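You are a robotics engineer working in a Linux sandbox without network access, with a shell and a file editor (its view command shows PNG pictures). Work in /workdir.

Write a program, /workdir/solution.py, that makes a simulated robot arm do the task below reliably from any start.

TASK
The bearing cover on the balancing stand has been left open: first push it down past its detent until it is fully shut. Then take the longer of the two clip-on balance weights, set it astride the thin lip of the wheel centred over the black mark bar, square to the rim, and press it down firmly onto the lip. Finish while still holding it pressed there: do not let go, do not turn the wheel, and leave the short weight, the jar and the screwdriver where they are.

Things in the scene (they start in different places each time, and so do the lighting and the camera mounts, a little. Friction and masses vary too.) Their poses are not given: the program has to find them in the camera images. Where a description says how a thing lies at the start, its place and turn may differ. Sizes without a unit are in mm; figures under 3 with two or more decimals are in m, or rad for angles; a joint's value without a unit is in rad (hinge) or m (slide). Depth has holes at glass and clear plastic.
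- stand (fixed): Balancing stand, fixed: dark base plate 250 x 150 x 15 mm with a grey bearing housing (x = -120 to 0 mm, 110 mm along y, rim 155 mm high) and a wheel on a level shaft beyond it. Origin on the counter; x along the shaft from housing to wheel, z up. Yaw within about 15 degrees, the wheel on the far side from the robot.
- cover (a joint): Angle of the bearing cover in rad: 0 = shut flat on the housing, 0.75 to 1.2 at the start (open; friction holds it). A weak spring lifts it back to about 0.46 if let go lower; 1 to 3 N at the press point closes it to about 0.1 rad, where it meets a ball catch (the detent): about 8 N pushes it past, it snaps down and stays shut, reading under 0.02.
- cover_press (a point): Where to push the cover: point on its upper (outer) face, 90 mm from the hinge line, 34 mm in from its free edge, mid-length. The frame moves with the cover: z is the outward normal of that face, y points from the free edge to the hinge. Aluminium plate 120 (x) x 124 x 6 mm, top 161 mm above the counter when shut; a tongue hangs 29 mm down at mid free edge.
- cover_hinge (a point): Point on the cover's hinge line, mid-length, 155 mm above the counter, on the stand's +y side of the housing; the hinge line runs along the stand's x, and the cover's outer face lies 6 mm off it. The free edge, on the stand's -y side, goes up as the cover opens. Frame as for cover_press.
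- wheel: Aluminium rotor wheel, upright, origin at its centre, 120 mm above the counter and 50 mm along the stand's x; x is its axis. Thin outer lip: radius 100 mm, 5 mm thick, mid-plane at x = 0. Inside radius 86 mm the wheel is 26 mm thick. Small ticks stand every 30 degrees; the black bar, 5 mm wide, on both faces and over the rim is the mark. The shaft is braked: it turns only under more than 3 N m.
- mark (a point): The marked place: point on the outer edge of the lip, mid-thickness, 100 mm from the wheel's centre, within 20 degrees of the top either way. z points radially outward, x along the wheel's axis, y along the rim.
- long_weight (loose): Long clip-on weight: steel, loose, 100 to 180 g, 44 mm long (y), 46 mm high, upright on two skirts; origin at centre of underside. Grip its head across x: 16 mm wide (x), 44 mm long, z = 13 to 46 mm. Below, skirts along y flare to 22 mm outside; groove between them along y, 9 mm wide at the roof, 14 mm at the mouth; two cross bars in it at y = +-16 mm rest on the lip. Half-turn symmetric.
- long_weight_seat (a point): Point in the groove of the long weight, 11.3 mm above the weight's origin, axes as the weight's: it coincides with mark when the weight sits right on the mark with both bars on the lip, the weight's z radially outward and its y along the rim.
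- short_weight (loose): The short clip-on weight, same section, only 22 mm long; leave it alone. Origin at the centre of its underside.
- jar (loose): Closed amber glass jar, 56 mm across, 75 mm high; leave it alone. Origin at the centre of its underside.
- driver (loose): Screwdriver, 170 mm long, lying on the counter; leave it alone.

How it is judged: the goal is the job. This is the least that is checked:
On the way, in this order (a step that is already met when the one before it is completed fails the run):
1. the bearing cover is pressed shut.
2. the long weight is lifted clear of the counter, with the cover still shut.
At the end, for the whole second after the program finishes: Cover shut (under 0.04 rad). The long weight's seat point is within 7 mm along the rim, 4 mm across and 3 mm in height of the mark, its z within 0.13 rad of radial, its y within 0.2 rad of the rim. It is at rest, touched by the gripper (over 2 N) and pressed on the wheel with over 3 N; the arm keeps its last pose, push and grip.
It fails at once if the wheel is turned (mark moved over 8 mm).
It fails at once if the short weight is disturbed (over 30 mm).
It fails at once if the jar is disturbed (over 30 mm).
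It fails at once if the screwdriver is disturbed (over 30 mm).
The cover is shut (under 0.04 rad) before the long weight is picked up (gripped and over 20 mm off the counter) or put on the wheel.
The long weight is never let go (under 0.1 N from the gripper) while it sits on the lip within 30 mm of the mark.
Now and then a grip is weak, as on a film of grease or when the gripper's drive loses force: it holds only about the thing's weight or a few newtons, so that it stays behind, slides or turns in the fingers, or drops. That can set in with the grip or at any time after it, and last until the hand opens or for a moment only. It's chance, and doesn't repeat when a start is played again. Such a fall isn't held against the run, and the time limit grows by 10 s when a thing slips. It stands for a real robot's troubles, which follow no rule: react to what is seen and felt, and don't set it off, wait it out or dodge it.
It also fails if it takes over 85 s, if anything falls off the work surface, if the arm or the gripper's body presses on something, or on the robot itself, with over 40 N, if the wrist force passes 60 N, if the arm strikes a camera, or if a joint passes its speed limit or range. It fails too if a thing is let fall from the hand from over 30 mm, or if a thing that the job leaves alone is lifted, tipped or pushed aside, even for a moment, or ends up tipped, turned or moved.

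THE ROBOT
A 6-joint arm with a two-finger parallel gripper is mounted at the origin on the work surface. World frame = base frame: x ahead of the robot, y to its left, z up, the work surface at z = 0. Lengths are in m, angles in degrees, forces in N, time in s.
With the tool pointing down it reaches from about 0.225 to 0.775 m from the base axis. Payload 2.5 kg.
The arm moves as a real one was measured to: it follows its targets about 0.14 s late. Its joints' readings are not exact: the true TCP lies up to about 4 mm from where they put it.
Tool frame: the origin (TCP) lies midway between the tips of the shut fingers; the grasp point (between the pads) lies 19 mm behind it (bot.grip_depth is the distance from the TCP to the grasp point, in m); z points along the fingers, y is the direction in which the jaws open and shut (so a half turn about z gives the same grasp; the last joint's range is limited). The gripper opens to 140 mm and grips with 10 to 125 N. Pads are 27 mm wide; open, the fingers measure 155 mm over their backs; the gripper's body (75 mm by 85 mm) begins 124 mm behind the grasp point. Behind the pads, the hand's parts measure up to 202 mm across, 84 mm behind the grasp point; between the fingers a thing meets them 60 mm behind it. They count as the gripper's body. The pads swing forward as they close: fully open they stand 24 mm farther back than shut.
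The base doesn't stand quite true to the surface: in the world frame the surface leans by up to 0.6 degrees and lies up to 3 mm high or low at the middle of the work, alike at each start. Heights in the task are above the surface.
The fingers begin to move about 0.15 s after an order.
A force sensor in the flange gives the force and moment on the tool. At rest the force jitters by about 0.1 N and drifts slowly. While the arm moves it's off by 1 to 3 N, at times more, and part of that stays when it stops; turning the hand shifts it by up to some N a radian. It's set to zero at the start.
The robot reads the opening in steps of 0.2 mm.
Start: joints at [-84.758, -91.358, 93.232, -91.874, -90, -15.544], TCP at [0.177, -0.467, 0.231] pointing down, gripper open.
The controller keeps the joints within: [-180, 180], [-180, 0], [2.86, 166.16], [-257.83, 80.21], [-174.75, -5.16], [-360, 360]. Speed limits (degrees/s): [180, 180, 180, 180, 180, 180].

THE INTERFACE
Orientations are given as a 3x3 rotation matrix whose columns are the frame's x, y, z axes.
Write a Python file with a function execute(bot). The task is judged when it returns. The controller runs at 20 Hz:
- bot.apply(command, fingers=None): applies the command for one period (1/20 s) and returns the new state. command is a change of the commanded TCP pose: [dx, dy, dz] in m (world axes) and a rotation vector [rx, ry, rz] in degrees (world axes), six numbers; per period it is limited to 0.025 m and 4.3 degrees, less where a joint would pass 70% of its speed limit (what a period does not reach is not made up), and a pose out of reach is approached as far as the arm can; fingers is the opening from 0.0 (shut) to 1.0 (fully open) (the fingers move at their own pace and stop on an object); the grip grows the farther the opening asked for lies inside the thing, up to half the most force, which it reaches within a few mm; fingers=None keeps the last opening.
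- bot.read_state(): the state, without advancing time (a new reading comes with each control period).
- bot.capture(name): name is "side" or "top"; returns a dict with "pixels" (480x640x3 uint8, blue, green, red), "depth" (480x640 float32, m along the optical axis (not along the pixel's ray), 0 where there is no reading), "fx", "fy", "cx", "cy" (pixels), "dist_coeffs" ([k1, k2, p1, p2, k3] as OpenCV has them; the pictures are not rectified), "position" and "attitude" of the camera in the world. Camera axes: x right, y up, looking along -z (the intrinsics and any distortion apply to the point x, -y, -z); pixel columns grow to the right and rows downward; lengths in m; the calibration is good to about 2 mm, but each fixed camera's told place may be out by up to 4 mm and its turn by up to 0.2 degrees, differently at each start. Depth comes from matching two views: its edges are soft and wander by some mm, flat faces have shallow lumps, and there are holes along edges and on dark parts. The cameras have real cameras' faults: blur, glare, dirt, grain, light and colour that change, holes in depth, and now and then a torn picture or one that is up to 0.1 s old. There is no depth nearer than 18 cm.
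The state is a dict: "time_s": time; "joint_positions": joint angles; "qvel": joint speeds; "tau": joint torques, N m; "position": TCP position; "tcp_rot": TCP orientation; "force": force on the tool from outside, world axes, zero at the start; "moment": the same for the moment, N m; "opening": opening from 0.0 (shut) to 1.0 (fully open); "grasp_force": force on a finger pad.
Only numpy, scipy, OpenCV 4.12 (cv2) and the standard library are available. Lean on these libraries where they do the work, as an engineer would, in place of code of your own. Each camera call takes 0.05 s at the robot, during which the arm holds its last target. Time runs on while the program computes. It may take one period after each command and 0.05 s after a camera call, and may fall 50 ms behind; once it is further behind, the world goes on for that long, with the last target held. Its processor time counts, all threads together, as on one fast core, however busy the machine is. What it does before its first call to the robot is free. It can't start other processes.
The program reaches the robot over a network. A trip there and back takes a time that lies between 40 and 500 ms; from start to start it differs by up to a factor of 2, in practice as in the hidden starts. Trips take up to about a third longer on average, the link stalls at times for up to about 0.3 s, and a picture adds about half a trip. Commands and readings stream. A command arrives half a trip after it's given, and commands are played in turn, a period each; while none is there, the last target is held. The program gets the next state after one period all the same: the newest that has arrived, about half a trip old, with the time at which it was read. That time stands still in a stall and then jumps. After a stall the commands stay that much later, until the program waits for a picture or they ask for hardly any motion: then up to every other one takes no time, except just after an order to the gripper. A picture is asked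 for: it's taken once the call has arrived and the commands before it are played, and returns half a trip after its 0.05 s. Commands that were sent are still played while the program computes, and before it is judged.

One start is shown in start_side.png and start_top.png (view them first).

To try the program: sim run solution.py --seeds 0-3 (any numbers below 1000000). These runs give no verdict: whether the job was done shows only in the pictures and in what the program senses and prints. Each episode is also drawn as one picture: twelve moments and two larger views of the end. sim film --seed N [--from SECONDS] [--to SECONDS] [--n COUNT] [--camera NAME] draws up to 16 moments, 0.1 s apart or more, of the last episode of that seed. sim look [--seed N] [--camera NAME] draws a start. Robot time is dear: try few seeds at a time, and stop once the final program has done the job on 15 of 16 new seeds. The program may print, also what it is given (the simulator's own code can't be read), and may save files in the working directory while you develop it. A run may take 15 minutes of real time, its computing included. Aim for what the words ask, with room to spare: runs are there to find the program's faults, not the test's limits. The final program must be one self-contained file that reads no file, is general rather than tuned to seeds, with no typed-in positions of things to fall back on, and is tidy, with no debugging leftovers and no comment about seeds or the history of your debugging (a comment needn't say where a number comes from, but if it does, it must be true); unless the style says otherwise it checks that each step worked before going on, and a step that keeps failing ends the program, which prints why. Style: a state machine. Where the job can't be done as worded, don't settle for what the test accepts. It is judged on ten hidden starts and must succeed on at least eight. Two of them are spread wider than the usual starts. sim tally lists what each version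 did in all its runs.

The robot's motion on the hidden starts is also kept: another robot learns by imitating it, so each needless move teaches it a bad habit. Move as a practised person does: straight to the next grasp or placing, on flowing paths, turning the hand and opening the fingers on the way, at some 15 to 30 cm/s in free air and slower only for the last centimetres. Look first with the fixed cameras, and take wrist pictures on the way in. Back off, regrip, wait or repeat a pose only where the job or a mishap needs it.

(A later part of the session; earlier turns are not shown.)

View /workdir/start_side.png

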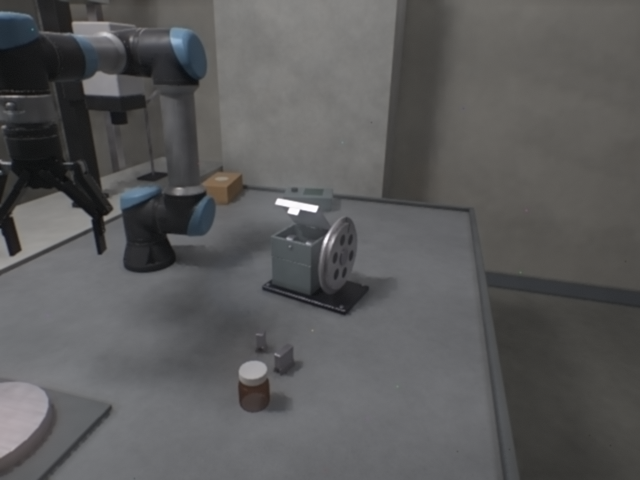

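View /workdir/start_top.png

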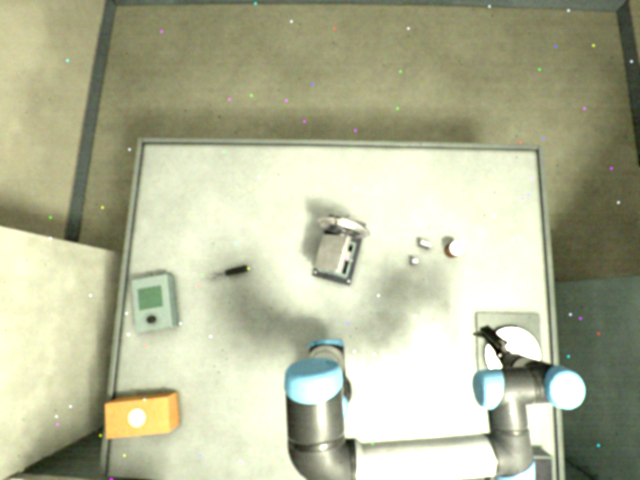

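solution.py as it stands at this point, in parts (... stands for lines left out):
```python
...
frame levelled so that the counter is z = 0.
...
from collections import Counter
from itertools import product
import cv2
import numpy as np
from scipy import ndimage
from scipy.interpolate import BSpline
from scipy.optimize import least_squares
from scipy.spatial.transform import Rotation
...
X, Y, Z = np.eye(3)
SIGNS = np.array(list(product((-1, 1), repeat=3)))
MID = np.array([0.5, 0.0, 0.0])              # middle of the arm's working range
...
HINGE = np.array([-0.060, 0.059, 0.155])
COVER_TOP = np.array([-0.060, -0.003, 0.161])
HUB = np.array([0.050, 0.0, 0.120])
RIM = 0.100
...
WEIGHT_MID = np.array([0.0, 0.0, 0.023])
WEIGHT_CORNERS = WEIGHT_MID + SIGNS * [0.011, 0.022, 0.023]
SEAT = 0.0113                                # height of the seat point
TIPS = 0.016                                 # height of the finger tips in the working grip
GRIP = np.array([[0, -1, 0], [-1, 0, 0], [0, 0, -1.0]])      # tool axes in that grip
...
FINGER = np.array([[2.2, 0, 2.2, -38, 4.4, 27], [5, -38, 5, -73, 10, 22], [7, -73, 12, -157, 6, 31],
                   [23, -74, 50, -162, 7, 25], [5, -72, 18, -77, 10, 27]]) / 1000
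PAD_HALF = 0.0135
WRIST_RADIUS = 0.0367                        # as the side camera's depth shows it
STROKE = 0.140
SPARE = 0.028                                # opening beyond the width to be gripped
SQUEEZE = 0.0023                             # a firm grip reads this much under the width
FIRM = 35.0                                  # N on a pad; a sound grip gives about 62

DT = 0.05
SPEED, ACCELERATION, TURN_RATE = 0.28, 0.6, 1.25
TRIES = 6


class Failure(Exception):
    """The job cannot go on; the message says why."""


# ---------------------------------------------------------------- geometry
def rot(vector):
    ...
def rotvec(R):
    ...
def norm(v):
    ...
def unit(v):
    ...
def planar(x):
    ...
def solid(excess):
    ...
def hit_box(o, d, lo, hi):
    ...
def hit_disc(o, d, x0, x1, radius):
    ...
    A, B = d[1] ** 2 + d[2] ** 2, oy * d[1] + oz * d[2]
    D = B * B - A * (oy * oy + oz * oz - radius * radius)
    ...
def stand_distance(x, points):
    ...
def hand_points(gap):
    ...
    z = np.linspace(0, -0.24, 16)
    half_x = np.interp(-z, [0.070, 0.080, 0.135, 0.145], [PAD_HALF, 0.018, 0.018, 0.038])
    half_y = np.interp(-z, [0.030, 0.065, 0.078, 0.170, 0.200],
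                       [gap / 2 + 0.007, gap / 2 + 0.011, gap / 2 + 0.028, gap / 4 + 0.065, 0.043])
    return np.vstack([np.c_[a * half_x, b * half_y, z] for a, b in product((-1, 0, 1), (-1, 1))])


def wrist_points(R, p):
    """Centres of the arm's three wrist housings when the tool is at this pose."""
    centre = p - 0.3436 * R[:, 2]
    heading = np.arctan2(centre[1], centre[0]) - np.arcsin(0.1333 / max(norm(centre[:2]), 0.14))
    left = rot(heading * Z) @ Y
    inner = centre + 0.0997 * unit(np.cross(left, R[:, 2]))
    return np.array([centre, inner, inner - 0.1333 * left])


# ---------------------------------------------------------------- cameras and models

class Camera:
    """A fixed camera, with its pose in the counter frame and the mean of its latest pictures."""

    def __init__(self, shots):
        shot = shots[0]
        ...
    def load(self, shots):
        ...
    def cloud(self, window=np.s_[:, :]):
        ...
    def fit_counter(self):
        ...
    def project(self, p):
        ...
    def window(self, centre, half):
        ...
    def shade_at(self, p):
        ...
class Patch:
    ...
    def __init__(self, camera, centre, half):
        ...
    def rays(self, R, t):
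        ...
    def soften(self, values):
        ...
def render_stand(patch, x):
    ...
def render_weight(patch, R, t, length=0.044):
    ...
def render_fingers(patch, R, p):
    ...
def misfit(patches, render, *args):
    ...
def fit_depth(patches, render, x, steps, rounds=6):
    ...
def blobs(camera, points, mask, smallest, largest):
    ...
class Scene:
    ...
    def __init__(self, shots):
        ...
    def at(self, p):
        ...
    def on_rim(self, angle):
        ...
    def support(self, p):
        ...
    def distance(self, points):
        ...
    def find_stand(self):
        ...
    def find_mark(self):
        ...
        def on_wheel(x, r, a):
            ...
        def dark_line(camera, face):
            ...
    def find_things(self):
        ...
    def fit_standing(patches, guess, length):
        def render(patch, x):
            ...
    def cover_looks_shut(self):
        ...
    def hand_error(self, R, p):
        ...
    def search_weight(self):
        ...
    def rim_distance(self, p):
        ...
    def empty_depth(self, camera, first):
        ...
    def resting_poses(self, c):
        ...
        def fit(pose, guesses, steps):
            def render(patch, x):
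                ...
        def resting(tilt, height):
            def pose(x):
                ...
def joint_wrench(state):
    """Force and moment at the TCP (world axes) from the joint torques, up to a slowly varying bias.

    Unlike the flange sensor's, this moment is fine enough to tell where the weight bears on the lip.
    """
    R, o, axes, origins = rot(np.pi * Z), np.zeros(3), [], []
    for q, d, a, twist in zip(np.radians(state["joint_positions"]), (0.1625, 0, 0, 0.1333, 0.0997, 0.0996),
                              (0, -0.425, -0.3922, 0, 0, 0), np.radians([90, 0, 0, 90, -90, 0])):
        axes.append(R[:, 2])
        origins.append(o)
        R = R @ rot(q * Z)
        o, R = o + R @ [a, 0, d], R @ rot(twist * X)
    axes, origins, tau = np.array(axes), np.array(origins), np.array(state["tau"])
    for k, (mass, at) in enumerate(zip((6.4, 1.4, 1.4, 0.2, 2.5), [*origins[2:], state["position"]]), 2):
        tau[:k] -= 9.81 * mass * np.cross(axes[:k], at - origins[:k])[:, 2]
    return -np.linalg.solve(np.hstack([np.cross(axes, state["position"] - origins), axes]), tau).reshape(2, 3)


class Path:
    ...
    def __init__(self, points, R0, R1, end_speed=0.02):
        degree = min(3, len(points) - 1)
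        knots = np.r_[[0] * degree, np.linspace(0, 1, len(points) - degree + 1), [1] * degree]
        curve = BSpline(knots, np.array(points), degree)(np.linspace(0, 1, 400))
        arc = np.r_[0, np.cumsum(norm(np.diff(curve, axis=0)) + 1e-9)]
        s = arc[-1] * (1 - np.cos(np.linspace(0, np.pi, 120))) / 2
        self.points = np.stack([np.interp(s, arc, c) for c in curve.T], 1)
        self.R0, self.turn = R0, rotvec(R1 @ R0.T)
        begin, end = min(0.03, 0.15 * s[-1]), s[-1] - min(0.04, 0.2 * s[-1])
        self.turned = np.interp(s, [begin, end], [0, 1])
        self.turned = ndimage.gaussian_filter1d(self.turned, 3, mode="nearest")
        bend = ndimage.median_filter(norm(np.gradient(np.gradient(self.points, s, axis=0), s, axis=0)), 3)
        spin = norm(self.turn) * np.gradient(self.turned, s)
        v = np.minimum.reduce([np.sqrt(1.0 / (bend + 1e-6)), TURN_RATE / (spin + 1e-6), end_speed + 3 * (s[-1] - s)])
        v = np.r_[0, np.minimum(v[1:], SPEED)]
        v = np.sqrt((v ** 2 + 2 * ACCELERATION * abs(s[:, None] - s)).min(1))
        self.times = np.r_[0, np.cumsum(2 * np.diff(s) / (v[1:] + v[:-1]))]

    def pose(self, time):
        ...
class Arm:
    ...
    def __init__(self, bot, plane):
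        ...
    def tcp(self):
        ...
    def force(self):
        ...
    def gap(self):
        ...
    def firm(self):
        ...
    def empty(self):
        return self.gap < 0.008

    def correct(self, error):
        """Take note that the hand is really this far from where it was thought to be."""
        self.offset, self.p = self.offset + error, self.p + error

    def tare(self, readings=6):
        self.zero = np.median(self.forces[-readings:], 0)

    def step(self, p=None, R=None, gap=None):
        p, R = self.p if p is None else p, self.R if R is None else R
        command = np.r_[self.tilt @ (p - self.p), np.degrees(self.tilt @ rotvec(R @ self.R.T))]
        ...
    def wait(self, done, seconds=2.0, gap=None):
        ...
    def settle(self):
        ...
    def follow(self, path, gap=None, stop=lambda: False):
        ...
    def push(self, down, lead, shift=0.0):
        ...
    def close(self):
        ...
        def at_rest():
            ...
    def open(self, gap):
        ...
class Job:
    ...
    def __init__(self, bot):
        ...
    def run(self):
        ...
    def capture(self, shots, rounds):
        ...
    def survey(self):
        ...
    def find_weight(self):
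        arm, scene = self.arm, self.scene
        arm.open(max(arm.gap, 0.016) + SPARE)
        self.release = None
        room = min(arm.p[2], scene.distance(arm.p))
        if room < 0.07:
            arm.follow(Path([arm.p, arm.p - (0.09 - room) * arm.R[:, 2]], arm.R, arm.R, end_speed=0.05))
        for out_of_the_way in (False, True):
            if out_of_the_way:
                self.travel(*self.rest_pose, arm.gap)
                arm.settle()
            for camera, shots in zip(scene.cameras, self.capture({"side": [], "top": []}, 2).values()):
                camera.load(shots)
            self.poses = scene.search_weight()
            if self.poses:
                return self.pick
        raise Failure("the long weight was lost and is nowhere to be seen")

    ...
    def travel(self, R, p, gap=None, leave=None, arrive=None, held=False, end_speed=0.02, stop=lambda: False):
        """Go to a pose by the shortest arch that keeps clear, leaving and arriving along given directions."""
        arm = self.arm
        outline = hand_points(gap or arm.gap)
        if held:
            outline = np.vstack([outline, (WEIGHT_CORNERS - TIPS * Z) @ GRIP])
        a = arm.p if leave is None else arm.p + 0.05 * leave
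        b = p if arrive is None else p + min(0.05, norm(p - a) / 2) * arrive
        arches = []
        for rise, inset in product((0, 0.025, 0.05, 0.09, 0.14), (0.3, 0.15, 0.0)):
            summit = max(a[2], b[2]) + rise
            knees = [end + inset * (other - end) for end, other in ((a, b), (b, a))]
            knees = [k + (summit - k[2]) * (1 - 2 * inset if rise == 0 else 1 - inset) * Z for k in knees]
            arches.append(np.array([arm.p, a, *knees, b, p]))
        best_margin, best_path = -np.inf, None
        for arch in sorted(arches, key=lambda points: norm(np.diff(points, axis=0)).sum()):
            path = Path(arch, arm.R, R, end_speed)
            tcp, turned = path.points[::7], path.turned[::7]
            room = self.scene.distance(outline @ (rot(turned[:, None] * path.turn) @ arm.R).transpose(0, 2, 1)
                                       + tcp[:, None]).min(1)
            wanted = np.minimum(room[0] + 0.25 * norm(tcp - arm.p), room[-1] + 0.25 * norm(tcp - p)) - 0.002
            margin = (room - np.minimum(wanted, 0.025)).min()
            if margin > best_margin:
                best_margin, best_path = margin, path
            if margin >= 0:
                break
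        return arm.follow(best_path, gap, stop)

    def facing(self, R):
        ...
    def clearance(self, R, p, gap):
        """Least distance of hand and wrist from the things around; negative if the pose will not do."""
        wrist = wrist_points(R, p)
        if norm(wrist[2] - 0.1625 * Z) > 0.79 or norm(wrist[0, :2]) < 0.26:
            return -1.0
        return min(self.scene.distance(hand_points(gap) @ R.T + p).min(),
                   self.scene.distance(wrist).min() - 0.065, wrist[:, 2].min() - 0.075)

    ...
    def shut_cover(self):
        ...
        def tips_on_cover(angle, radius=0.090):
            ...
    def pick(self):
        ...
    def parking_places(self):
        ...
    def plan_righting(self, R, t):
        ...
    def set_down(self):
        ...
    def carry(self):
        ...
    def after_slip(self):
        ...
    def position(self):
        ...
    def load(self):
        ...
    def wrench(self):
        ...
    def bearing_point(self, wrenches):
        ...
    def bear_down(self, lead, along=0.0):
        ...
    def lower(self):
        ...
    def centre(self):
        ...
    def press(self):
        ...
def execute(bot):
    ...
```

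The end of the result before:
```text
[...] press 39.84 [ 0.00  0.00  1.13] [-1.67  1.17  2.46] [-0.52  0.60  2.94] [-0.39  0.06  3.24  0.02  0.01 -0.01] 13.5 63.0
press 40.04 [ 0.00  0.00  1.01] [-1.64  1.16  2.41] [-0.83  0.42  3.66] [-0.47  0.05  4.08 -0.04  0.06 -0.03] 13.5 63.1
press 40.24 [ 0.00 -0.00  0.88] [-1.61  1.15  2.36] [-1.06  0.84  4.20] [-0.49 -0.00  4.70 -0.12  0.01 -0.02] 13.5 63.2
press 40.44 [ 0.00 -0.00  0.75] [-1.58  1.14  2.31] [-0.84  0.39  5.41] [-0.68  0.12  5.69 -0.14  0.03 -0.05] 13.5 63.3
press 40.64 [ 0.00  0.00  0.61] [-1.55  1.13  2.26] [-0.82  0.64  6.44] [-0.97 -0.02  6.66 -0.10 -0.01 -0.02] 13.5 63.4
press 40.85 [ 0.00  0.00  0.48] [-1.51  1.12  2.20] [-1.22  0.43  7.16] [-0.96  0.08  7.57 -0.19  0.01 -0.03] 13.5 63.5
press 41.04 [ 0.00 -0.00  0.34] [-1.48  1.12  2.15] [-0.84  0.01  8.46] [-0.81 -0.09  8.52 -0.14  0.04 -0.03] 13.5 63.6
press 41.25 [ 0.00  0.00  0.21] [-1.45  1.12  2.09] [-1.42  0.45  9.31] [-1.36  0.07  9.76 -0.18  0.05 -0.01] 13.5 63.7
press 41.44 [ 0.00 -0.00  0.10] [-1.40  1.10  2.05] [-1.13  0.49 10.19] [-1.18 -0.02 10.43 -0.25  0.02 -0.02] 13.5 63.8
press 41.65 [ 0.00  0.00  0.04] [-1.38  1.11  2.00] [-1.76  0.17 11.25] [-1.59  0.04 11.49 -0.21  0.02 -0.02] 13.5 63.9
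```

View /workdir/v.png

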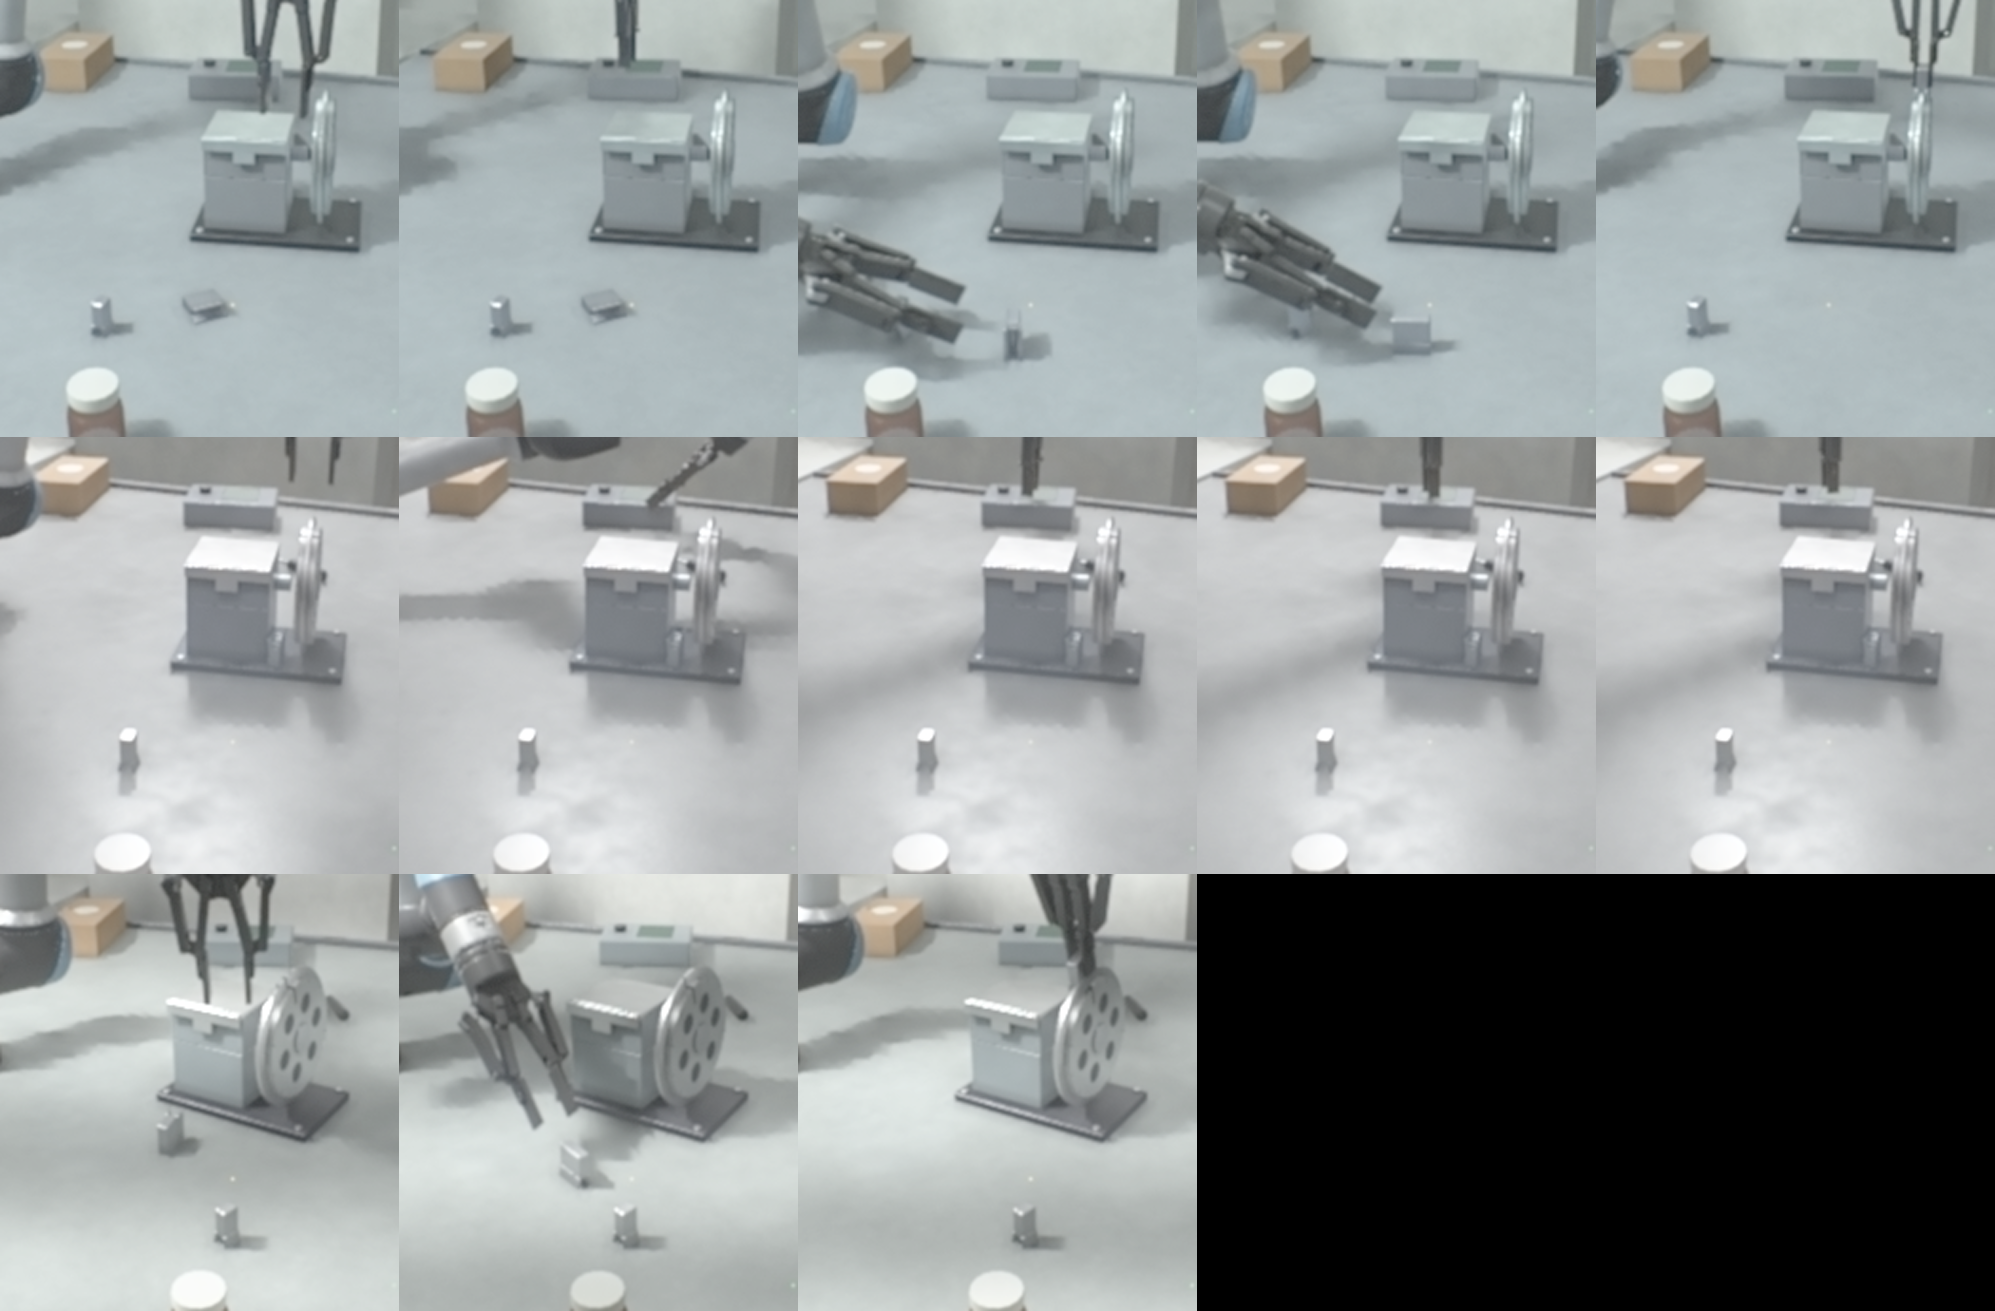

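```bash
cd /workdir; mkdir -p poses; python3 - <<'EOF'
s=open('solution.py').read()
a=s.index('def wrist_points'); b=s.index('# ---------------------------------------------------------------- cameras')
s=s[:a]+'''def arm_posture(R, p):
    """For one or many tool poses: the joint angles (up to sign and offset) and the wrist housings' centres."""
    tool = R[..., 2]
    outer = p - (0.244 + DH_D[5]) * tool
    heading = np.arctan2(outer[..., 1], outer[..., 0]) - np.arcsin(DH_D[3] / np.maximum(norm(outer[..., :2]), 0.14))
    ahead = np.stack([np.cos(heading), np.sin(heading), 0 * heading], -1)
    left = np.cross(Z, ahead)
    link = np.cross(left, tool)
    link /= norm(link)[..., None]
    middle = outer + DH_D[4] * link
    reach, height, (upper, fore) = (middle * ahead).sum(-1), middle[..., 2] - DH_D[0], np.abs(DH_A[1:3])
    elbow = np.arccos(np.clip((reach ** 2 + height ** 2 - upper ** 2 - fore ** 2) / (2 * upper * fore), -1, 1))
    shoulder = np.arctan2(height, reach) + np.arctan2(fore * np.sin(elbow), upper + fore * np.cos(elbow))
    joints = [heading, shoulder, elbow, np.arctan2(link[..., 2], (link * ahead).sum(-1)) - shoulder + elbow,
              np.arccos((tool * left).sum(-1)), np.arctan2((link * R[..., 0]).sum(-1), (link * R[..., 1]).sum(-1))]
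    return np.stack(joints, -1), np.stack([outer, middle, middle - DH_D[3] * left], -2)


'''+s[b:]
s=s.replace('''DT = 0.05
SPEED, ACCELERATION, TURN_RATE = 0.28, 0.6, 1.25
''','''# The arm: Denavit-Hartenberg table, and masses lumped at the elbow, the wrist joints and the TCP.
DH_D = (0.1625, 0, 0, 0.1333, 0.0997, 0.0996)
DH_A = (0, -0.425, -0.3922, 0, 0, 0)
DH_TWIST = np.radians([90, 0, 0, 90, -90, 0])
MASSES = (6.4, 1.4, 1.4, 0.2, 2.5)

DT = 0.05
SPEED, ACCELERATION = 0.28, 0.6
TURN_RATE, JOINT_RATE = 1.25, 1.7            # inside what the controller follows without clipping
''')
s=s.replace('''zip(np.radians(state["joint_positions"]), (0.1625, 0, 0, 0.1333, 0.0997, 0.0996),
                              (0, -0.425, -0.3922, 0, 0, 0), np.radians([90, 0, 0, 90, -90, 0])):''','''zip(np.radians(state["joint_positions"]), DH_D, DH_A, DH_TWIST):''').replace("zip((6.4, 1.4, 1.4, 0.2, 2.5), [","zip(MASSES, [")
s=s.replace('''        spin = norm(self.turn) * np.gradient(self.turned, s)
        v = np.minimum.reduce([np.sqrt(1.0 / (bend + 1e-6)), TURN_RATE / (spin + 1e-6), end_speed + 3 * (s[-1] - s)])
''','''        self.attitudes = rot(self.turned[:, None] * self.turn) @ R0
        self.joints = np.unwrap(arm_posture(self.attitudes, self.points)[0], axis=0)
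        spin = norm(self.turn) * np.gradient(self.turned, s)
        joint_spin = abs(np.gradient(self.joints, s, axis=0)).max(1)
        v = np.minimum.reduce([np.sqrt(1.0 / (bend + 1e-6)), TURN_RATE / (spin + 1e-6),
                               JOINT_RATE / (joint_spin + 1e-6), end_speed + 3 * (s[-1] - s)])
''')
s=s.replace('''            tcp, turned = path.points[::7], path.turned[::7]
            room = self.scene.distance(outline @ (rot(turned[:, None] * path.turn) @ arm.R).transpose(0, 2, 1)
                                       + tcp[:, None]).min(1)
''','''            tcp = path.points[::7]
            room = self.scene.distance(outline @ path.attitudes[::7].transpose(0, 2, 1) + tcp[:, None]).min(1)
''')
s=s.replace('''            margin = (room - np.minimum(wanted, 0.025)).min()
''','''            margin = min((room - np.minimum(wanted, 0.025)).min(), 0.1 * (path.joints[:, 2].min() - 0.15))
''')
s=s.replace('''        wrist = wrist_points(R, p)
        if norm(wrist[2] - 0.1625 * Z) > 0.79 or norm(wrist[0, :2]) < 0.26:
''','''        joints, wrist = arm_posture(R, p)
        if not (0.3 < joints[2] < 2.6 and norm(wrist[0, :2]) > 0.26):
''')
s=s.replace('''    def tare(self''','''    def resync(self):
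        """At rest in free air: make sure that the commanded pose is where the arm is."""
        self.state = self.bot.read_state()
        self.R, self.p = self.tilt.T @ self.state["tcp_rot"], self.tcp

    def tare(self''')
s=s.replace('''                camera.load(shots)
''','''                camera.load(shots)
            arm.resync()
''')
open('solution.py','w').write(s)
EOF
python3 - <<'EOF'
import pickle
from solution import *
o=pickle.load(open('logs/r_52009.pkl','rb')); S=[l[2] for l in o['log']]
q=np.radians([s['joint_positions'] for s in S]); j=np.unwrap(arm_posture(np.array([s['tcp_rot'] for s in S]),np.array([s['position'] for s in S]))[0],axis=0)
print([np.degrees(min(np.ptp(q[:,i]-j[:,i]),np.ptp(q[:,i]+j[:,i]))).round(2) for i in range(6)], np.degrees(q.min(0)),np.degrees(q.max(0)))
EOF
cat > lab.py <<'EOF'

import pickle
def execute(bot):
    job=Job(bot); job.survey(); job.shut_cover(); arm,sc=job.arm,job.scene; key=int(sc.stand[0]*1e5)
    rng=np.random.default_rng(key); R,t=sc.weight; home=t.copy()
    pickle.dump(job.shots,open('poses/%d_init.pkl'%key,'wb'))
    for k,axis in enumerate([0,0,1,1,1,1,0,0][:8]):
        if arm.state['time_s']>74: break
        if abs(R[2,axis])>.3: axis=1-axis
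        jaw=unit(R[:,axis]*[1,1,0]); mid=t+R@WEIGHT_MID; best=[]
        for sg in(1,-1):
            lean=-sg*np.pi/4; along=rot(lean*jaw)@-Z; tool=job.facing(np.c_[np.cross(jaw,along),jaw,along])
            p=mid+along*min(.012,(mid[2]-.003-.0096)/.707); gap=(.022,.044)[axis]+SPARE
            for yaw in np.radians(np.arange(-90,90,15)):
                T=rot(yaw*Z)@rot(sg*np.pi/2*jaw); Rn=T@R; h=.0095 if abs(Rn[2,0])>.8 else .023
                rel=T@tool,home+h*Z+T@(p-mid)
                if min(job.clearance(tool,p,gap),job.clearance(*rel,gap))>.012 and rel[0][:,1]@sc.R@GRIP[:,1]>0: best.append((tool,p,rel,Rn,h))
        if not best: print('none'); break
        tool,p,rel,Rn,h=best[rng.integers(len(best))]
        job.travel(tool,p,gap,leave=-arm.R[:,2],arrive=-tool[:,2]); arm.close(); g=arm.gap; job.release=rel; job.set_down()
        arm.open(arm.gap+SPARE); arm.follow(Path([arm.p,arm.p-.07*arm.R[:,2]],arm.R,arm.R,.05))
        sh=job.capture({'side':[],'top':[]},2); Rn=np.round(Rn*1,6); 
        if abs(Rn[2,0])<.8: 
            v=np.argmax(abs(Rn[2])); up=Rn[:,v]*np.sign(Rn[2,v]); Rn=rot(np.cross(up,Z))@Rn
        R,t=Rn,home+h*Z-Rn@WEIGHT_MID
        pickle.dump((sh,R,t),open('poses/%d_%d.pkl'%(key,k),'wb')); print(k,'%.1f'%arm.state['time_s'],'gap %.1f'%(g*1e3),R[2].round(1))
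EOF
cat solution.py lab.py > d.py; sim run d.py --seeds 6-7; sim run d.py --seeds 10
```

```text
[np.float64(0.12), np.float64(0.19), np.float64(0.12), np.float64(0.25), np.float64(0.19), np.float64(0.08)] [ -84.75764663 -105.12904645   81.27933445 -207.55052354  -90.0063984
  -19.65566094] [ -8.71468806 -67.61566614 157.1854707  -81.77987038 -63.76195201
  90.62725547]
seed 6: stopped at 54.34 s: the force at the wrist passed 60 N (54.34 s, 0.38 s of it while the program computed)
  peaks (forces smoothed over 0.04 s; joint_speed as a share of its limit): {'wrist_N': 62.7, 'joint_speed': 0.57}
  printed:
    The cover is shut.
    0 18.1 gap 13.8 [ 0. -1.  0.]
    1 27.5 gap 13.8 [0. 0. 1.]
    2 36.4 gap 41.5 [1. 0. 0.]
    3 43.1 gap 40.2 [ 0.  0. -1.]
    4 50.8 gap 54.8 [-1.  0. -0.]
seed 7: stopped at 25.87 s: the force at the wrist passed 60 N (25.87 s, 0.47 s of it while the program computed)
  peaks (forces smoothed over 0.04 s; joint_speed as a share of its limit): {'wrist_N': 60.44, 'joint_speed': 0.54}
  printed:
    The cover is shut.
    0 11.9 gap 14.0 [0. 1. 0.]
    1 20.3 gap 38.9 [0. 0. 1.]
seed 6 drawn, picture: /workdir/pics/film_32_6.png
seed 7 drawn, picture: /workdir/pics/film_32_7.png
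2 run
seed 10: stopped at 30.40 s: the force at the wrist passed 60 N (30.4 s, 0.53 s of it while the program computed)
  peaks (forces smoothed over 0.04 s; joint_speed as a share of its limit): {'wrist_N': 60.85, 'joint_speed': 0.52}
  printed:
    The cover is shut.
    0 16.5 gap 13.8 [0. 1. 0.]
    1 23.9 gap 18.3 [0. 0. 1.]
seed 10 drawn, picture: /workdir/pics/film_33_10.png
1 run
```

```bash
cd /workdir; ls poses; python3 - <<'EOF'
import pickle,glob,numpy as np,cv2
T=[]
for f in sorted(glob.glob('poses/*_?.pkl')):
    sh,R,t=pickle.load(open(f,'rb')); from solution import *
    c=Camera(sh['side']); u,v=c.project(t+R@WEIGHT_MID).astype(int)
    g=np.mean([s['pixels'] for s in sh['side']],0)[v-40:v+26,u-33:u+33]; g=((g-g.min())/np.ptp(g))**.7*255
    g=cv2.resize(g.astype(np.uint8),None,fx=6,fy=6,interpolation=cv2.INTER_CUBIC); cv2.putText(g,f[6:]+str(R[2].round()),(4,16),0,.5,(0,255,255)); T.append(g)
T+=[T[0]*0]*(10-len(T)); cv2.imwrite('v.png',np.vstack([np.hstack(T[:5]),np.hstack(T[5:])]))
EOF
sim film --seed 10 --from 19 --to 30.4 --n 16
```

View /workdir/v.png

View /workdir/pics/film_32_7.png

```text
50805_0.pkl
50805_1.pkl
50805_init.pkl
54350_0.pkl
54350_1.pkl
54350_2.pkl
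54350_3.pkl
54350_4.pkl
54350_init.pkl
61939_0.pkl
61939_1.pkl
61939_init.pkl
picture: /workdir/pics/part_2_10.png
```

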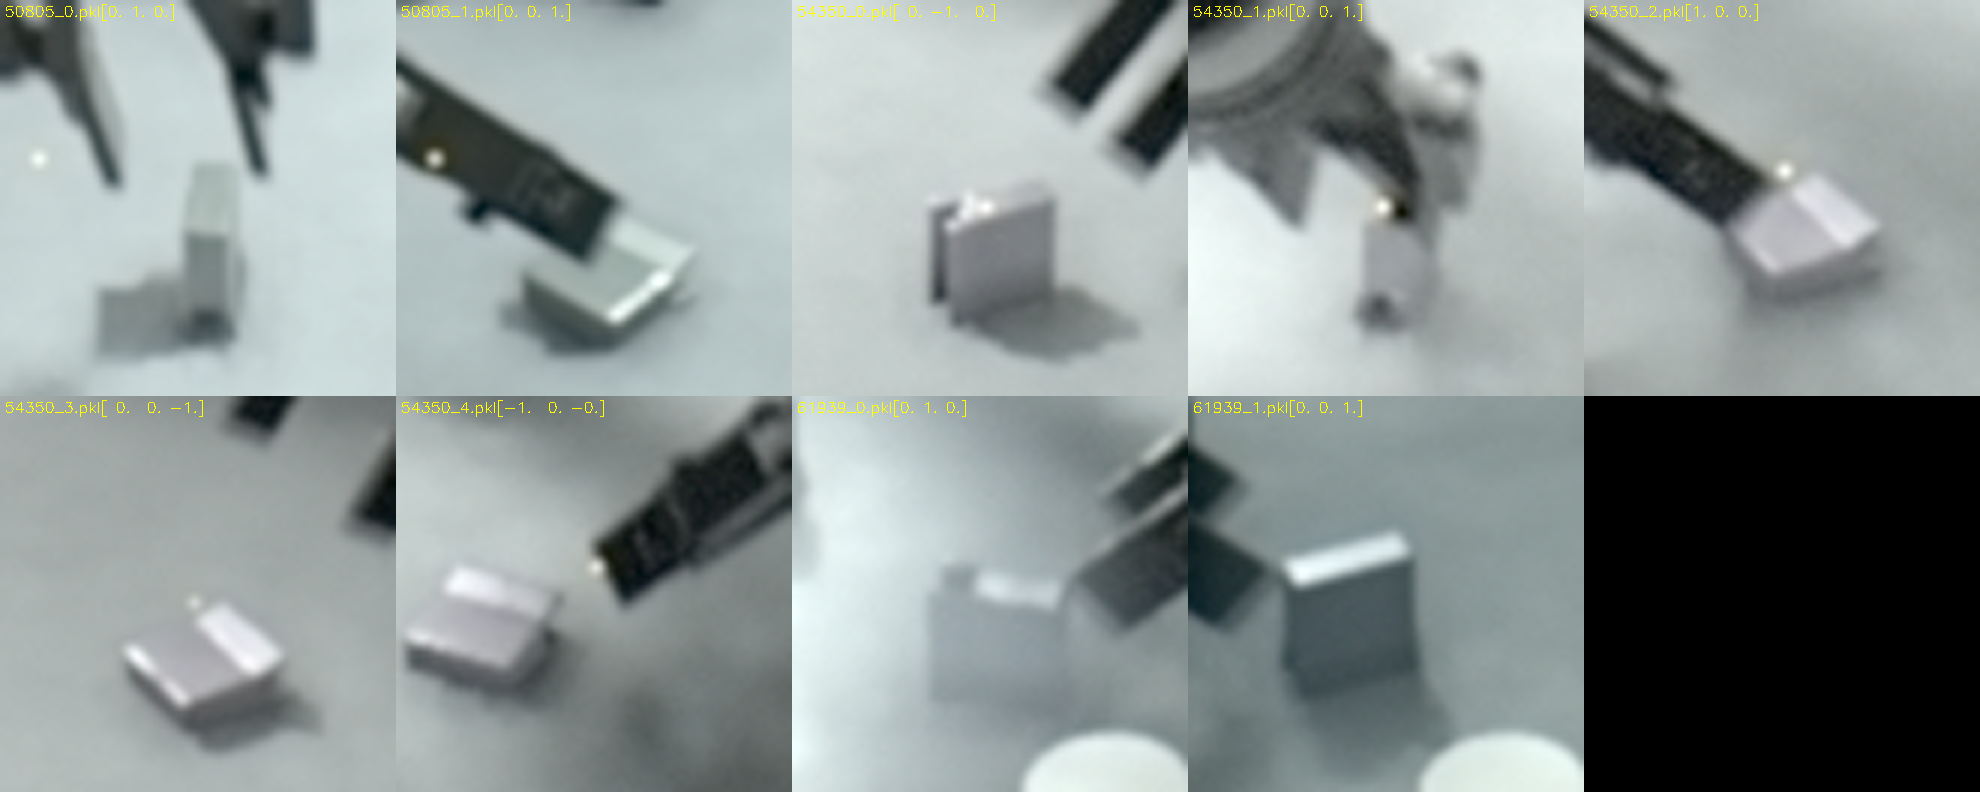

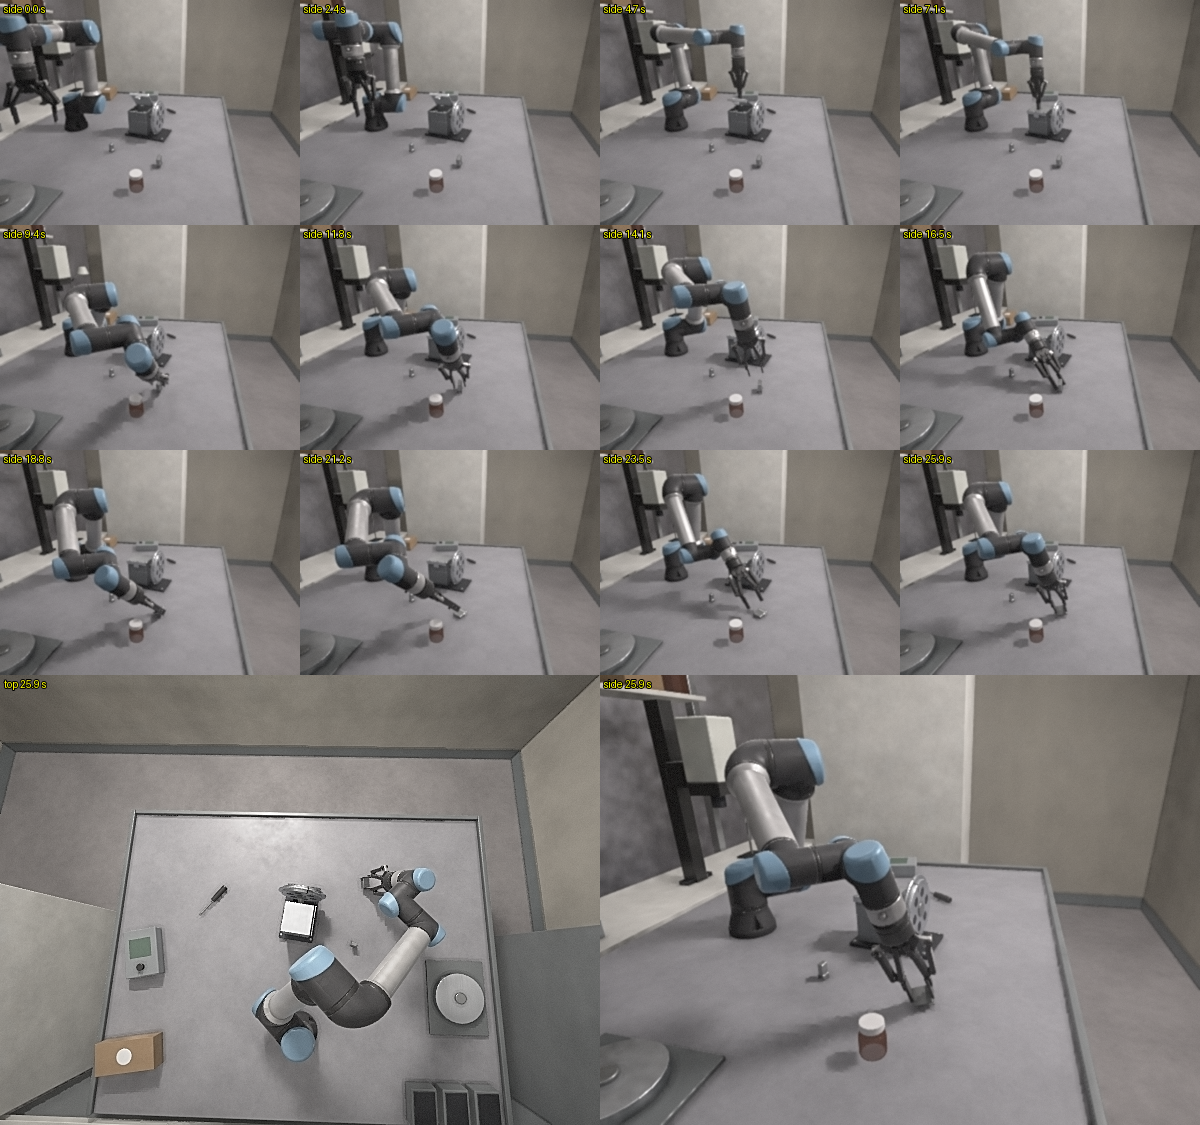

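View /workdir/pics/part_2_10.png

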